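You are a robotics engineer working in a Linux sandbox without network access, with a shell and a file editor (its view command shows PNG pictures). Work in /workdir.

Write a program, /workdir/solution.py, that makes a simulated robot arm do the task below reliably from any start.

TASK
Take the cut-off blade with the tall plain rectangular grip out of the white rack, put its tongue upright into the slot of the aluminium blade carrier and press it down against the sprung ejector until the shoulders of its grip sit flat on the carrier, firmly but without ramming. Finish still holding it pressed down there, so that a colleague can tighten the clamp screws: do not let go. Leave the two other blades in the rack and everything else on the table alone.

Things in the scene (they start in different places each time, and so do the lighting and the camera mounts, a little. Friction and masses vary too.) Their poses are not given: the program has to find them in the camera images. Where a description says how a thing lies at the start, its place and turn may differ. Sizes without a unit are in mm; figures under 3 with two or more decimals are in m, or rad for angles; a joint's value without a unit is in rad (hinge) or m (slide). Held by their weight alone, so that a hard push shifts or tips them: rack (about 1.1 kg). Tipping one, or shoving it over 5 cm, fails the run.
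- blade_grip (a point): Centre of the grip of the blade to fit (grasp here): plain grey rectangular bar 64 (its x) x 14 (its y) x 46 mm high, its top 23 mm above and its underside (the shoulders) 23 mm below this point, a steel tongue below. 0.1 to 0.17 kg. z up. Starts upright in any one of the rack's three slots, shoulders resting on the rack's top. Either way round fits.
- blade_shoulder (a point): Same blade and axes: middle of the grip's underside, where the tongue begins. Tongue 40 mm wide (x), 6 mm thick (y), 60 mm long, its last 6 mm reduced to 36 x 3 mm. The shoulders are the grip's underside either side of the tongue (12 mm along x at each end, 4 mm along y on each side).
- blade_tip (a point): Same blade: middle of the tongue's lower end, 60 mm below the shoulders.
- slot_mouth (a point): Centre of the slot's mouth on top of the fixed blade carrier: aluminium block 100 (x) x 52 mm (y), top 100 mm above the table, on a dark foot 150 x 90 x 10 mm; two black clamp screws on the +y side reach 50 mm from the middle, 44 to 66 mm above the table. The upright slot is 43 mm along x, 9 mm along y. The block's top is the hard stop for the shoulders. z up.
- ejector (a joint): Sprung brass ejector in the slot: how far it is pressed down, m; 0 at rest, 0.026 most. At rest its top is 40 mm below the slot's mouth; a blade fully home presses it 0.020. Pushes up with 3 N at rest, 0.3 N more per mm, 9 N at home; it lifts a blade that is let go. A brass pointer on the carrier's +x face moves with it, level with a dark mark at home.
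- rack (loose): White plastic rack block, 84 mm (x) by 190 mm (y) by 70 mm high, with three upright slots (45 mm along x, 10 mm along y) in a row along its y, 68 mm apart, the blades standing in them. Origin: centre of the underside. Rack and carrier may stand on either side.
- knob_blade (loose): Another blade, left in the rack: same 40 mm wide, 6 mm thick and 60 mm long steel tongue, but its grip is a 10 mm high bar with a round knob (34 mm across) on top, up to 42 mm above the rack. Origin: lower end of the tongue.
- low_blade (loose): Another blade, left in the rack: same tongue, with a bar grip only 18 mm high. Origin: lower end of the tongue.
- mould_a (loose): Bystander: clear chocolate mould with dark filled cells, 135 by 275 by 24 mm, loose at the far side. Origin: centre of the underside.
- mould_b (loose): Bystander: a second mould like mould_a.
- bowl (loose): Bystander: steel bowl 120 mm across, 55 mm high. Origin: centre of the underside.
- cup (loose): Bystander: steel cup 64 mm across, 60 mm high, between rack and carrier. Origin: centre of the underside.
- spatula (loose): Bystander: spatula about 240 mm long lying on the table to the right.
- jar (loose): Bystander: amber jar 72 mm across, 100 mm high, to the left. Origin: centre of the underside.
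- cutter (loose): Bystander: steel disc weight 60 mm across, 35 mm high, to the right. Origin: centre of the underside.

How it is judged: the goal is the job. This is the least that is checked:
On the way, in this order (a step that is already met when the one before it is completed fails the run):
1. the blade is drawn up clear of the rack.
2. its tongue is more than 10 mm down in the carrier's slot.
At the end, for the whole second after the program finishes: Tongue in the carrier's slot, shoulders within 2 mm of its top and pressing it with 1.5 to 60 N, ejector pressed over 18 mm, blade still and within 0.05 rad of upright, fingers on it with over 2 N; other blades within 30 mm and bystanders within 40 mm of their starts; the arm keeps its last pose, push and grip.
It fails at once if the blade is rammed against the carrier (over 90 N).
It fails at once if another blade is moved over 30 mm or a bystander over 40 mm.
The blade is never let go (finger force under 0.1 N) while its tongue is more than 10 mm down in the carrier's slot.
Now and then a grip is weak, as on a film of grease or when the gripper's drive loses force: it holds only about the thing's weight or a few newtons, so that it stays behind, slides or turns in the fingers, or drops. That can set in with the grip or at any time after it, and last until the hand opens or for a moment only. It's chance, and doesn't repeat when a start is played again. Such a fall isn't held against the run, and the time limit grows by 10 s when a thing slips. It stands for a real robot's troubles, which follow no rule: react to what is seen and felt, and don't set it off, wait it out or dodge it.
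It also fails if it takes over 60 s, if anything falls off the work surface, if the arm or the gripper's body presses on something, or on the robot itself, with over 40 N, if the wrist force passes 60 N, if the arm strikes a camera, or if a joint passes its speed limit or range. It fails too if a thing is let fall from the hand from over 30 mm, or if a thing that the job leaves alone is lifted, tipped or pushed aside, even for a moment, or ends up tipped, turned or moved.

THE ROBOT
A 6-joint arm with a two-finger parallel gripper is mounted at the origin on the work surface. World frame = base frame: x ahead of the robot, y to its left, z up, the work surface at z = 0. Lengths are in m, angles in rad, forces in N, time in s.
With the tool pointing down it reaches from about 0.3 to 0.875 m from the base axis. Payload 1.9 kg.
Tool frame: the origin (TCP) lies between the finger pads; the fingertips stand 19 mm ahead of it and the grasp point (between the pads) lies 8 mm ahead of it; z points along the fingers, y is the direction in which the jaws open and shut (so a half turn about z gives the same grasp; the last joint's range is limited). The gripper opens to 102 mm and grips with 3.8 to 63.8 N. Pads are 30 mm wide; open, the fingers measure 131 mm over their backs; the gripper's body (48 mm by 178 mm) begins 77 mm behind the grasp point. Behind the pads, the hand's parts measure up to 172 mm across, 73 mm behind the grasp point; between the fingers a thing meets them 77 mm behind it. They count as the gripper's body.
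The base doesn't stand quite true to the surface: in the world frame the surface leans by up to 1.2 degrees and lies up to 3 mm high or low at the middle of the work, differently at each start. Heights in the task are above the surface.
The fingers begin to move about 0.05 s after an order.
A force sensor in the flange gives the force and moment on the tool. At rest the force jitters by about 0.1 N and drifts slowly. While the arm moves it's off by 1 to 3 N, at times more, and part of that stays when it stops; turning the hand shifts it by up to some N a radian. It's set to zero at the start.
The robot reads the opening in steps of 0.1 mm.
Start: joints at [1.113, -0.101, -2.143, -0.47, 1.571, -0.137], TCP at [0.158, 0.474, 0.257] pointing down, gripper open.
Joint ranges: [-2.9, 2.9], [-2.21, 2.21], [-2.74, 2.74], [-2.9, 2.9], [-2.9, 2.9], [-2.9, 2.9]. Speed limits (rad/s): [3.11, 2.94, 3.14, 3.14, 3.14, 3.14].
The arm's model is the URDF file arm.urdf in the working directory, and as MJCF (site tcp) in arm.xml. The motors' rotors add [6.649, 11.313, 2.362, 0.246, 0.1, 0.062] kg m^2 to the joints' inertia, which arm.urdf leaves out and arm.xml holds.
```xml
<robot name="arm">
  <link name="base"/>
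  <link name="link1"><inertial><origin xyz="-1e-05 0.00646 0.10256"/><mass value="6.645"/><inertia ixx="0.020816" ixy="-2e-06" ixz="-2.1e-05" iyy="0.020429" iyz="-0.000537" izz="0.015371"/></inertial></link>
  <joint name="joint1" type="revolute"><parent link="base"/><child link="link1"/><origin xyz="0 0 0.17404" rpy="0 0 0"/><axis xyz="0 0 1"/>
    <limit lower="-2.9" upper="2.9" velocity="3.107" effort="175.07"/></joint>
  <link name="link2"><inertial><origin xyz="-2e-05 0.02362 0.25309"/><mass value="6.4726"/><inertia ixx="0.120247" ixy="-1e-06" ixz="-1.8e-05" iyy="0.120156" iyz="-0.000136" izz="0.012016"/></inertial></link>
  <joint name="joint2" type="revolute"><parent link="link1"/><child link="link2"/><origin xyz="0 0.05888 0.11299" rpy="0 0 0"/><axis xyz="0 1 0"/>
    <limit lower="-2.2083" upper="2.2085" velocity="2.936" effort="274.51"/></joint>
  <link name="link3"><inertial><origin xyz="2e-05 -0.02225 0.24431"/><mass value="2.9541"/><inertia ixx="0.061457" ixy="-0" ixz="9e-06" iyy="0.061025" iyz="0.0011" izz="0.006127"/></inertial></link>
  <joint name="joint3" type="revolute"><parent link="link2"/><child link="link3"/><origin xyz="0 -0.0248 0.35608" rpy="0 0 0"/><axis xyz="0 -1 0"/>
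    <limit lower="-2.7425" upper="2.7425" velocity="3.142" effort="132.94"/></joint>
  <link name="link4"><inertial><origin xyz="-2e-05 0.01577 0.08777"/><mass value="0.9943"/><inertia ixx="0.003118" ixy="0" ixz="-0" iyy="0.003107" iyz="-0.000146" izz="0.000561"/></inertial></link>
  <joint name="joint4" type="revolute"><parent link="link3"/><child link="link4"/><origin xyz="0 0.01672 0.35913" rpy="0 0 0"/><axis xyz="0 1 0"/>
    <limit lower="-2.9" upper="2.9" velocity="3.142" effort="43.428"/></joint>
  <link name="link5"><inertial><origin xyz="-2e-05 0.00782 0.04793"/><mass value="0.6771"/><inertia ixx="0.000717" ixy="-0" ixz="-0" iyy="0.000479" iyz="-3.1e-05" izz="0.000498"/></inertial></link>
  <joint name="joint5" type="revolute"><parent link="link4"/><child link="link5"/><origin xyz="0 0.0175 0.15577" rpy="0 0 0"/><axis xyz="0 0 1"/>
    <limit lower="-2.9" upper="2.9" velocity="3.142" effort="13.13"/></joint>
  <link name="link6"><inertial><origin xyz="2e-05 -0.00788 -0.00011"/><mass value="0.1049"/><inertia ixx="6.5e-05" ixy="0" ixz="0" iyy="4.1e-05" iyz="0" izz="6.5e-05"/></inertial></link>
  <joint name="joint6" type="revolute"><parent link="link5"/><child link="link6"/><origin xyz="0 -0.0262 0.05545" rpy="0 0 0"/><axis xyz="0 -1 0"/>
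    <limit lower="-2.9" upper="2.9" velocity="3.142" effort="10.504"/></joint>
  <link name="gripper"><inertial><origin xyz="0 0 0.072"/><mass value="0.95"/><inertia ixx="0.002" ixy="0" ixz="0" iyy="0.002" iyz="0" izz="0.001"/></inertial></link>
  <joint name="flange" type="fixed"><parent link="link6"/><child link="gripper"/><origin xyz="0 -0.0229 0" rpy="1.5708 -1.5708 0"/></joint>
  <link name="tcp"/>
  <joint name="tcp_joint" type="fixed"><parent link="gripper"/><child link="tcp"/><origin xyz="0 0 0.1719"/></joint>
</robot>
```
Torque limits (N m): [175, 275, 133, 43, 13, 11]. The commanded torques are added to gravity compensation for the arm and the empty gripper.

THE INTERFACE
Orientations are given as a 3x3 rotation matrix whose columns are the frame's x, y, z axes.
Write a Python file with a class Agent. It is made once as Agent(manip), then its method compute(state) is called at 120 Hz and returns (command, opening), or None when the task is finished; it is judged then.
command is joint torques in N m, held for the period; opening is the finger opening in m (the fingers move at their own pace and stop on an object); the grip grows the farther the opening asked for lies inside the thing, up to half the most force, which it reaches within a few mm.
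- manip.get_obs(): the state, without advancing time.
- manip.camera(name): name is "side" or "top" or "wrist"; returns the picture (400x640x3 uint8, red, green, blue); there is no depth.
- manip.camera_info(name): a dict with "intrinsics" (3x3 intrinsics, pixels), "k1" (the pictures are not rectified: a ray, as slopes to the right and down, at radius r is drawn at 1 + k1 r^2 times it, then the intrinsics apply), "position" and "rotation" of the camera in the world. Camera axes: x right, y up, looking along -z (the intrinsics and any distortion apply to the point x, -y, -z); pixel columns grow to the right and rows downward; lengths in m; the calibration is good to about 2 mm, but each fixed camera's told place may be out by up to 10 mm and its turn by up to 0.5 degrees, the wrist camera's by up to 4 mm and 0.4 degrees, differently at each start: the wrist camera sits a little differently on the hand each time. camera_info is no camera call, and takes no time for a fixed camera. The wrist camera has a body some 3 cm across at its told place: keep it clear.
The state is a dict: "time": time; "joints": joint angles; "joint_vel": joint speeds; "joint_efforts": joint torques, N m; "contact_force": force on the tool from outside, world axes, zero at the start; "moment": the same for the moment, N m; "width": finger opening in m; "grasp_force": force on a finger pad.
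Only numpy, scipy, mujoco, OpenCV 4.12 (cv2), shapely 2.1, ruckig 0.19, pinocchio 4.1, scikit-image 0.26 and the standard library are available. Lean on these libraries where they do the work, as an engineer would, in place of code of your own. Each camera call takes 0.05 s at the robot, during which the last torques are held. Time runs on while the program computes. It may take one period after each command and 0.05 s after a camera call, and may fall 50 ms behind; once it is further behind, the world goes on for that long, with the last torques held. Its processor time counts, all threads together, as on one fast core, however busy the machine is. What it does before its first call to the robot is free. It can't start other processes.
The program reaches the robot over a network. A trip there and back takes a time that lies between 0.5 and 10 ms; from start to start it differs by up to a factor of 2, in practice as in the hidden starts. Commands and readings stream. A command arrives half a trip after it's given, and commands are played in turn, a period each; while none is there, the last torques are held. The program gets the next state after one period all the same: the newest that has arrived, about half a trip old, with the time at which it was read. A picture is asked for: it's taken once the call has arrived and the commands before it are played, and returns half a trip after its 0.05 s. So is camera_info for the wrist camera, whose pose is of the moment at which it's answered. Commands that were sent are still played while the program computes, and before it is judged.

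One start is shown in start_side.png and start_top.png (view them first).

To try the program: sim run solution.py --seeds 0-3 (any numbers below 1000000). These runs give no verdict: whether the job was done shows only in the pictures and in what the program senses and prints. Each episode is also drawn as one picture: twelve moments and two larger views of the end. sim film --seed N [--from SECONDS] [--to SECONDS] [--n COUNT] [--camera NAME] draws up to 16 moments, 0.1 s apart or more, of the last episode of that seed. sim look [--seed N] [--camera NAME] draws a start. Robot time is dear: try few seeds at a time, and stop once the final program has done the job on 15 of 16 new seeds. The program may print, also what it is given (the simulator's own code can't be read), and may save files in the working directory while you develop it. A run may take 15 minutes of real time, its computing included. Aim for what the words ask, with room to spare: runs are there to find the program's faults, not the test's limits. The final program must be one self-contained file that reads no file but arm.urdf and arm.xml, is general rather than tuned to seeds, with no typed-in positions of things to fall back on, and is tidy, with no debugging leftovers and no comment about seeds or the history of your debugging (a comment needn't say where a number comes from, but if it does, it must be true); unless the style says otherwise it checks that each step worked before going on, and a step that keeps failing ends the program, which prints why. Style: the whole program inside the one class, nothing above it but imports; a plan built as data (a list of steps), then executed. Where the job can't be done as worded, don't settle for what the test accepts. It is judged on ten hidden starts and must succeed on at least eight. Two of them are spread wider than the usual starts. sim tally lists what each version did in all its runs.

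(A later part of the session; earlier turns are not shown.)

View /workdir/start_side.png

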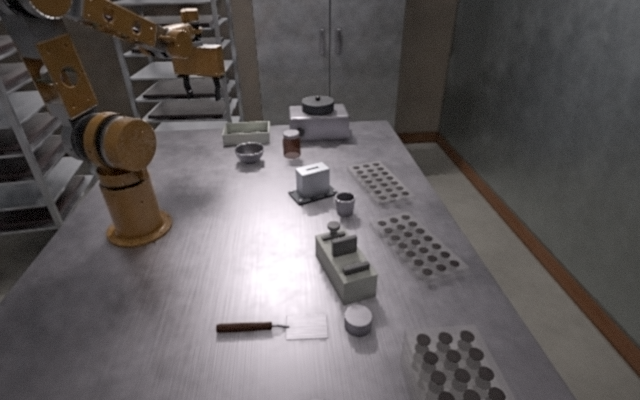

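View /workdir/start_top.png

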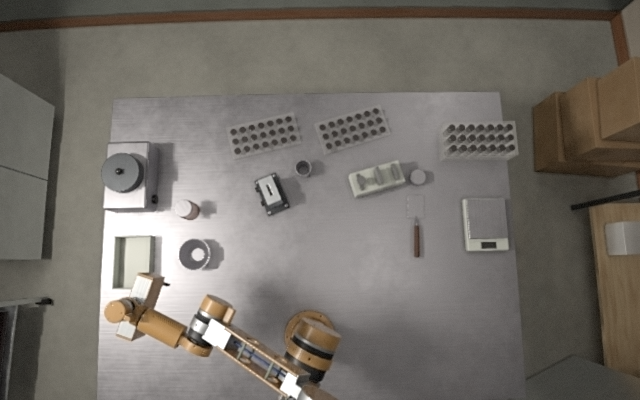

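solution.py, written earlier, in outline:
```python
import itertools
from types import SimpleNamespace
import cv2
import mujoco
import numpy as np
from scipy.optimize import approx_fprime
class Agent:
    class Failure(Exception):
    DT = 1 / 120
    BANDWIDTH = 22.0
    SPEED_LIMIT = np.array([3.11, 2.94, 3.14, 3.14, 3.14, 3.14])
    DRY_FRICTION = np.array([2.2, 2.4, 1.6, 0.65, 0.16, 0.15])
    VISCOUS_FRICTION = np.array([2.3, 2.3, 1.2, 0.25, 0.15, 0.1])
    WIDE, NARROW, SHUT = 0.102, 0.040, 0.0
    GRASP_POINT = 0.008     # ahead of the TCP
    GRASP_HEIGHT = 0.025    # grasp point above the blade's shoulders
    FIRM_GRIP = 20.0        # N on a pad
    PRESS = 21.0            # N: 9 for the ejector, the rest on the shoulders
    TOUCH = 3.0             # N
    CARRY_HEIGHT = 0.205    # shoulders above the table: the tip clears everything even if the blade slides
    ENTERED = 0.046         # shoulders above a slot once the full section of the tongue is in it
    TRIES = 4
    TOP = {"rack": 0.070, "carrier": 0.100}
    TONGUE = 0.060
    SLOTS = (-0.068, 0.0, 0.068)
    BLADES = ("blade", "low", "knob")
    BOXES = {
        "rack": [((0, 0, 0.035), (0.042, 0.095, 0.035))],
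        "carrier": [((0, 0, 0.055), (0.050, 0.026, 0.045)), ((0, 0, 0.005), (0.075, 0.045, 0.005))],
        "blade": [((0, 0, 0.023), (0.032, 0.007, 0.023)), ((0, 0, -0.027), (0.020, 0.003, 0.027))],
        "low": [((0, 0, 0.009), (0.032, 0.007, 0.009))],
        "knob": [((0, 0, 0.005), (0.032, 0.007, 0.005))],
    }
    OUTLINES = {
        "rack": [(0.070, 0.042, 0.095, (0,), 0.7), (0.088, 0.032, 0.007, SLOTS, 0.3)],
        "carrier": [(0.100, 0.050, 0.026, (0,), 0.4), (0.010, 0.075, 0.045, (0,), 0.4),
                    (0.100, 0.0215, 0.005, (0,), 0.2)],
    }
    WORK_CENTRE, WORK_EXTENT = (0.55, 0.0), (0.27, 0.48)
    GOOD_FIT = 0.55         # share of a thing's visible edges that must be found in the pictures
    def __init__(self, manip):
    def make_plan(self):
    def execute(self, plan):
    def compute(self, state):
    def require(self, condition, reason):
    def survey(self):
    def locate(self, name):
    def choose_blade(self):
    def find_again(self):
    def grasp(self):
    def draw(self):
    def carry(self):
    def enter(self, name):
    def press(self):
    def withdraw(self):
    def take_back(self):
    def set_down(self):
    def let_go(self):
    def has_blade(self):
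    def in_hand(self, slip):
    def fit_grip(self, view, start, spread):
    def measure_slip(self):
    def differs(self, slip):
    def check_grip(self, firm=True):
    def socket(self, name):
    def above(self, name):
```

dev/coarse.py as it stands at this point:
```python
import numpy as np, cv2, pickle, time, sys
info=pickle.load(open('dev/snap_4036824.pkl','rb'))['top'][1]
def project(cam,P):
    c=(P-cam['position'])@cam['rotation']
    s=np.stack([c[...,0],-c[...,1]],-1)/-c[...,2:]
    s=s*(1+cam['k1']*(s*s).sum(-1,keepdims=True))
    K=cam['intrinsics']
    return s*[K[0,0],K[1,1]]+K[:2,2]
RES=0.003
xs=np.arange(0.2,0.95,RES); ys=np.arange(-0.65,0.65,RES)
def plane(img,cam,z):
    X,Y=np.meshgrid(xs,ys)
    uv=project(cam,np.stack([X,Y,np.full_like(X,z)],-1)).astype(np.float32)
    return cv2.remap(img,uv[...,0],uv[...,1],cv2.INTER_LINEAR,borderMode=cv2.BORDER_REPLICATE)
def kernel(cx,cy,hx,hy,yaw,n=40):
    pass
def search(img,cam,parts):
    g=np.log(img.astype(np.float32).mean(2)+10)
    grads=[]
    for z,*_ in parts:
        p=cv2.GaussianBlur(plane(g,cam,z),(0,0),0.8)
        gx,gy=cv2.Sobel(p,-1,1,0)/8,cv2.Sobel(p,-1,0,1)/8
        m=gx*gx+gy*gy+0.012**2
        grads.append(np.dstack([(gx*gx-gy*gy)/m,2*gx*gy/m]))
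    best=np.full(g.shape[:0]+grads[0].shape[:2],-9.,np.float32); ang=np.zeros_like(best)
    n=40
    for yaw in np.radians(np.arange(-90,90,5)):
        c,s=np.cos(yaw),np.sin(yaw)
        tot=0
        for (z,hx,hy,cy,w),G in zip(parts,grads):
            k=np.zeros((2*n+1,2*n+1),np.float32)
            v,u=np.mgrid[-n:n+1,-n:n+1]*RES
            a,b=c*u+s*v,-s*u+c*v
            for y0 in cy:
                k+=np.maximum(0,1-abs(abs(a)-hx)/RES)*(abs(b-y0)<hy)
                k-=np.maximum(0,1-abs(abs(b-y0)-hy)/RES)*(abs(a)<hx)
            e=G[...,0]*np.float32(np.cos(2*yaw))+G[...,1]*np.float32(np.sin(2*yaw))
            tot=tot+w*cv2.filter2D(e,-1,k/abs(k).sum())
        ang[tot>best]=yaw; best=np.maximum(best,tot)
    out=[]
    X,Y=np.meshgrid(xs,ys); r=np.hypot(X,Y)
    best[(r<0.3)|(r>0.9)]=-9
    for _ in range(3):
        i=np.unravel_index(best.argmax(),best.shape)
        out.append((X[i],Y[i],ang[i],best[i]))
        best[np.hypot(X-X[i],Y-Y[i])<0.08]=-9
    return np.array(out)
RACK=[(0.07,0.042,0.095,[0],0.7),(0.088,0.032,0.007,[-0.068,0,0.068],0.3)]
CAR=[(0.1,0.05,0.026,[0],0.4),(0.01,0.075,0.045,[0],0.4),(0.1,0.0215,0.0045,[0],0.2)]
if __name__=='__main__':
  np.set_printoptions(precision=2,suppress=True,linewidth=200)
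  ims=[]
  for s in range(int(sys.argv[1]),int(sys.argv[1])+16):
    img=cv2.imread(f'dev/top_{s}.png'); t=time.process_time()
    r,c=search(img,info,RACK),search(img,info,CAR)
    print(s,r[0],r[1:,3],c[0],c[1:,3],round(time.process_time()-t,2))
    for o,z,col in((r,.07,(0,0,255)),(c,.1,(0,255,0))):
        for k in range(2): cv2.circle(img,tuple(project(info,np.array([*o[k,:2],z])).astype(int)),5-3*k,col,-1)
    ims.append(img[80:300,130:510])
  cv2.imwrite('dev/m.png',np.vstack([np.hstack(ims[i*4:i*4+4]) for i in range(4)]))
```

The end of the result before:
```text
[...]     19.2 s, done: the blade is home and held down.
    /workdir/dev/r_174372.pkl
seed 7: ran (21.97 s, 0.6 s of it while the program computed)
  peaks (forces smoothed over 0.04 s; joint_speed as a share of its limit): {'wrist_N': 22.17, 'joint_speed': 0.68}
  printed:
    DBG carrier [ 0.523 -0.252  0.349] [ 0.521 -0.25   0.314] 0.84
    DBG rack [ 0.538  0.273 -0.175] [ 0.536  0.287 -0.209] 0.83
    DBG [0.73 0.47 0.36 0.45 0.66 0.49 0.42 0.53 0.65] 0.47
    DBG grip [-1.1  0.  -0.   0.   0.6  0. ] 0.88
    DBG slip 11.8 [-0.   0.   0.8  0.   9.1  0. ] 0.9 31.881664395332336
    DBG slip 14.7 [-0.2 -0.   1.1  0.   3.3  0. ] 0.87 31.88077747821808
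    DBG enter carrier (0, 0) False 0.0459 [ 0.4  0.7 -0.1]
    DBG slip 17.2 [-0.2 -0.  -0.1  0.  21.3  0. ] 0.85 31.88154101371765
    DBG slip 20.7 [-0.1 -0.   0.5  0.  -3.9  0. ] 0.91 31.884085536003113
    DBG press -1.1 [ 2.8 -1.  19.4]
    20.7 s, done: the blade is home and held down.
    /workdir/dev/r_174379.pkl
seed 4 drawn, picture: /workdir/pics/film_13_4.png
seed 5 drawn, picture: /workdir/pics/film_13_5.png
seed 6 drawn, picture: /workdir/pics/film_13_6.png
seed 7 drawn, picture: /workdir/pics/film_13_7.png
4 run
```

```bash
cd /workdir; cat > dev/wrap.py <<'E'

import pickle as _pk
_Base = Agent
class Agent(_Base):
    """Development wrapper: logs, and can loosen the fingers once to imitate a weak grip."""
    def __init__(self, manip):
        self._log, self._views = [], []
        self._t0 = None; self._over = False; self._weak = False
        super().__init__(manip)
    def make_plan(self):
        plan = super().make_plan()
        for st in plan:
            def w(*a, f=st.action, n=st.name):
                if n == FAULT[0] and self._t0 is None: self._t0 = self.state["time"] + FAULT[1]
                if FAULT[0]: print("  > %.1f %s" % (self.state["time"], n))
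                return f(*a)
            st.action = w
        return plan
    def make_view(self, camera, image, info, tool, width):
        self._views.append(dict(camera=camera, image=image, info=info, tool=tool, width=width, t=self.state["time"],
                                frames={k: (f.parent, f.value.copy()) for k, f in self.frames.items()}))
        if self._weak: self.state = dict(self.state, grasp_force=31.9)
        return super().make_view(camera, image, info, tool, width)
    def compute(self, s):
        real = s["grasp_force"]
        if self._weak: s = dict(s, grasp_force=31.9)
        try:
            r = super().compute(s)
        except Exception:
            import traceback; print(traceback.format_exc()); r = None
        self._weak = False
        if r is not None and self._t0 is not None and s["time"] > self._t0 and not self._over:
            if r[1] > 0.02 or s["time"] > self._t0 + FAULT[2]: self._over = True
            else: r = (r[0], FAULT[3]); self._weak = True
        self._log.append(np.r_[s["time"], self.tool()[:3, 3], self.target[:3, 3], s["contact_force"], s["moment"], s["width"], real, r[1] if r else 0, s["joints"], self.q])
        if r is None or (s["time"] > 58.5 and not hasattr(self, "_saved")):
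            self._saved = 1
            top = [v for v in self._views if v["camera"] == "top"][0]
            name = "/workdir/dev/r_%d.pkl" % (top["info"]["position"][0] * 1e6)
            _pk.dump(dict(views=self._views, log=np.array(self._log), frames={k: (f.parent, f.value.copy()) for k, f in self.frames.items()}), open(name, "wb")); print(name)
        return r
E
cat > dev/go.sh <<'E'
#!/bin/bash
# go.sh seeds "fault tuple"
cd /workdir; (cat solution.py; echo "FAULT = ${2:-(None,0,0,0)}"; cat dev/wrap.py) > dev/v_$1.py; sim run dev/v_$1.py --seeds $1 | grep -v -E "DBG (carrier|rack|\[)"
E
chmod +x dev/go.sh; dev/go.sh 8 '("carry",1.5,99,0.0139)'; dev/go.sh 9 '("carry",1.7,0.04,0.0145)'
```

```text
seed 8: ran (47.57 s, 0.57 s of it while the program computed)
  peaks (forces smoothed over 0.04 s; joint_speed as a share of its limit): {'wrist_N': 21.72, 'joint_speed': 0.68}
  printed:
      > 0.0 survey
      > 0.3 locate carrier
      > 4.1 locate rack
      > 7.5 choose blade
      > 7.8 grasp
    DBG grip [-0.8 -0.5  0.1  0.   0.4  0. ] 0.78
      > 9.7 draw
    DBG slip 10.8 [-0.1  0.   1.6  0.  37.7  0. ] 0.77 31.899336576461792
      > 10.8 carry
    DBG slip 13.5 [-0.4  0.   0.8  0.  20.8  0. ] 0.86 31.9
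      > 13.5 enter carrier
    DBG enter carrier (0, 0) False 0.0459 [-0.3  0.2  0.6]
    DBG slip 16.0 [-0.2 -0.   0.8  0.   7.7  0. ] 0.78 31.9
      > 16.0 press
    19.5 s, 'press' failed: the blade does not come to a stop
      > 19.5 withdraw
    DBG slip 19.9 [  0.1   0.  -10.4   0.    4.    0. ] 0.81 31.9
    DBG slip 21.4 [  0.1   0.  -10.1   0.   -1.5   0. ] 0.83 31.9
    DBG slip 22.8 [ 0.   0.  -9.7  0.   5.4  0. ] 0.86 31.9
    DBG slip 24.2 [-0.1  0.  -9.6  0.   3.9  0. ] 0.88 31.9
      > 24.2 take back
    DBG slip 27.4 [ -0.1   0.  -10.6   0.   12.9   0. ] 0.88 31.9
      > 27.4 enter rack
    DBG enter rack (0, 0) False 0.0459 [ 0.  -0.2 -0.2]
    DBG slip 30.3 [  0.1   0.  -10.6   0.   17.4   0. ] 0.89 31.9
      > 30.3 set down
    DBG set -0.0031 [-1.1  1.6  6.2]
      > 32.2 let go
      > 33.2 find again
    DBG again 0.67 [ 0.0007 -0.0684  0.07    0.      0.     -0.0009]
      > 35.0 grasp
    DBG grip [-0.7 -0.4  0.2  0.   0.6  0. ] 0.79
      > 36.8 draw
    DBG slip 37.9 [ -0.   -0.    2.    0.  -20.9   0. ] 0.78 31.89881443977356
      > 37.9 carry
    DBG slip 40.6 [-0.4  0.   1.6  0.  13.7  0. ] 0.87 31.898914575576782
      > 40.6 enter carrier
    DBG enter carrier (0, 0) False 0.0459 [ 0.8 -0.7 -0.2]
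    DBG slip 43.0 [-0.3  0.   1.   0.   8.4  0. ] 0.76 31.898850202560425
      > 43.0 press
    DBG slip 46.3 [-0.1 -0.   0.3  0.   6.7  0. ] 0.84 31.89882516860962
    DBG press 0.9 [ 2.8 -1.1 20.8]
    46.3 s, done: the blade is home and held down.
    /workdir/dev/r_304663.pkl
seed 8 drawn, picture: /workdir/pics/film_14_8.png
1 run
seed 9: ran (24.18 s, 0.84 s of it while the program computed)
  peaks (forces smoothed over 0.04 s; joint_speed as a share of its limit): {'wrist_N': 23.07, 'joint_speed': 0.69}
  printed:
      > 0.0 survey
      > 0.3 locate carrier
      > 4.7 locate rack
    8.4 s, 'locate rack' failed: no rack near x = 0.74, y = 0.18
      > 8.4 locate rack
      > 11.2 choose blade
      > 11.6 grasp
    DBG grip [-1.  -0.2  0.1  0.  -0.4  0. ] 0.71
      > 13.5 draw
    DBG slip 14.7 [-0.1 -0.   0.9  0.  -8.2  0. ] 0.78 31.868022680282593
      > 14.7 carry
    DBG slip 17.3 [-0.4 -0.   3.2  0.  16.6  0. ] 0.7 31.830866932868958
      > 17.3 enter carrier
    DBG enter carrier (0, 0) False 0.0459 [ 0.9 -0.2 -0.5]
    DBG slip 19.8 [ -0.1   0.    4.    0.  -15.1   0. ] 0.61 31.83018386363983
      > 19.8 press
    DBG slip 22.9 [-0.3 -0.   3.   0.   9.8  0. ] 0.76 31.85509979724884
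    DBG press 2.2 [ 4.  -1.  19.7]
    22.9 s, done: the blade is home and held down.
    /workdir/dev/r_295918.pkl
seed 9 drawn, picture: /workdir/pics/film_15_9.png
1 run
```

```bash
cd /workdir; dev/go.sh 10 '("carry",1.9,0.4,0.018)' | tail -22; for s in $(seq 16 63); do p=$(sim look --seed $s --camera top | awk '{print $2}'); mv $p dev/top_$s.png; done
cat > dev/t3.py <<'E'
import sys,pickle,time,numpy as np,cv2; sys.path.insert(0,'.')
from solution import Agent
class M:
    def get_obs(s): return dict(joints=np.array([1.113, -0.101, -2.143, -0.47, 1.571, -0.137]),time=0)
A=Agent(M())
info=pickle.load(open('dev/snap_4036824.pkl','rb'))['top'][1]
ims=[]
for s in range(64):
    img=cv2.imread(f'dev/top_{s}.png'); v=A.make_view('top',img[...,::-1],info,np.eye(4),.1)
    for n,col in (('rack',(0,0,255)),('carrier',(0,255,0))):
        g=A.search(v,n,A.WORK_CENTRE,A.WORK_EXTENT,0.003,np.radians(np.arange(-90,90,5)),4)
        for k in range(1 if n=='carrier' else 2): cv2.circle(img,tuple(A.project(v,np.array([*g[k][:2],.07])).astype(int)),6-4*k,col,-1)
    cv2.putText(img,str(s),(170,270),0,.7,(255,0,0),2)
    ims.append(cv2.resize(img[90:280,160:480],(240,142),interpolation=cv2.INTER_AREA))
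cv2.imwrite('dev/m.png',np.vstack([np.hstack(ims[i*8:i*8+8]) for i in range(8)]))
E
python dev/t3.py; ls -t pics | head -2
```

View /workdir/dev/m.png

```text
    DBG slip 10.9 [-0.2  0.   1.8  0.  27.8  0. ] 0.79 31.9000107049942
      > 10.9 carry
    13.6 s, 'carry' failed: the blade has left the hand
      > 13.6 take back
    13.6 s, 'take back' failed: the blade has left the hand
      > 13.6 let go
      > 14.2 find again
    DBG again 0.26 [ 0.0007 -0.0016  0.07    0.      0.     -0.0062]
    16.8 s, 'find again' failed: the blade is not in the rack
      > 16.8 find again
    DBG again 0.28 [ 0.0002 -0.0016  0.07    0.      0.     -0.0011]
    18.6 s, 'find again' failed: the blade is not in the rack
      > 18.6 find again
    DBG again 0.27 [ 0.0012 -0.0016  0.07    0.      0.     -0.0023]
    20.4 s, 'find again' failed: the blade is not in the rack
      > 20.4 find again
    DBG again 0.28 [ 0.0003 -0.0016  0.07    0.      0.     -0.0034]
    22.2 s, 'find again' failed: the blade is not in the rack
    Giving up: 'find again' has failed 4 times.
    /workdir/dev/r_320437.pkl
seed 10 drawn, picture: /workdir/pics/film_16_10.png
1 run
film_16_10.png
film_15_9.png
```

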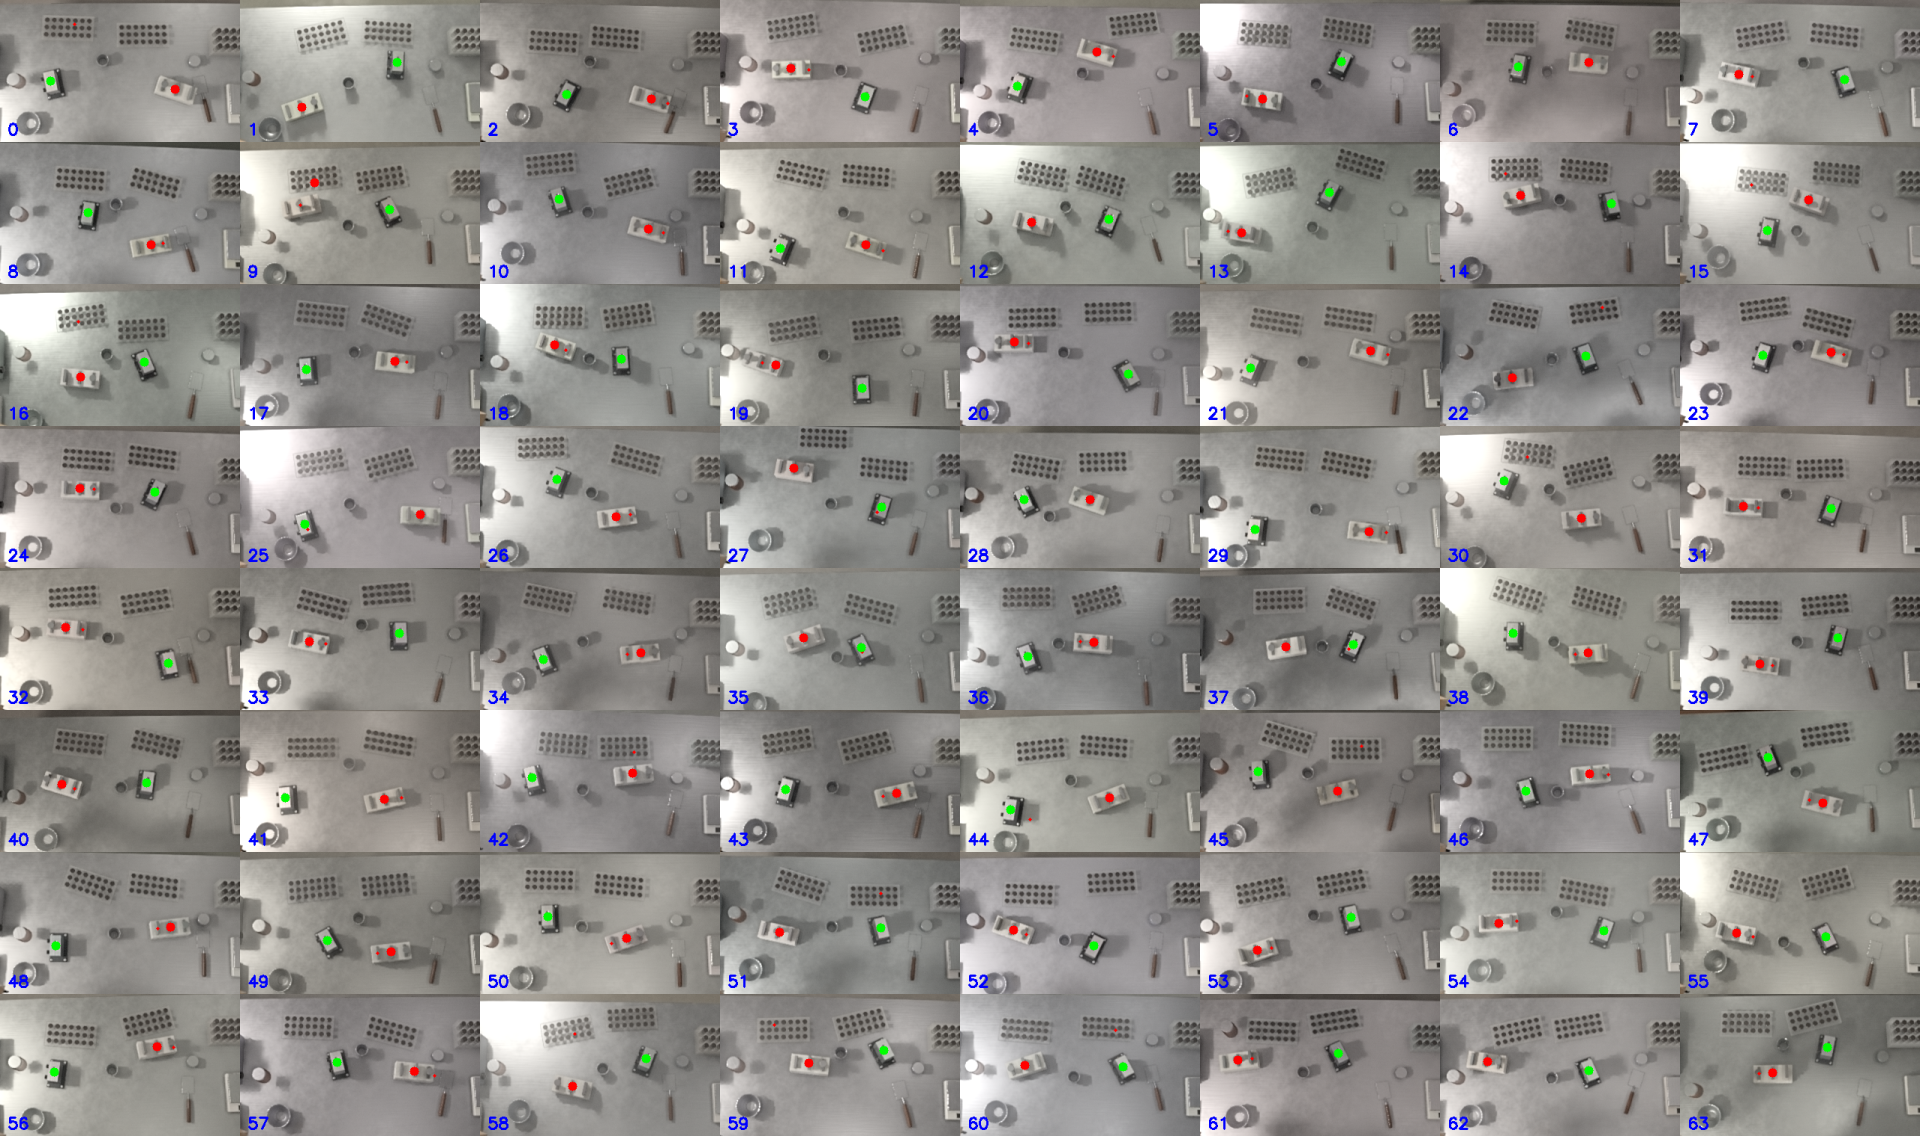

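View /workdir/pics/film_16_10.png

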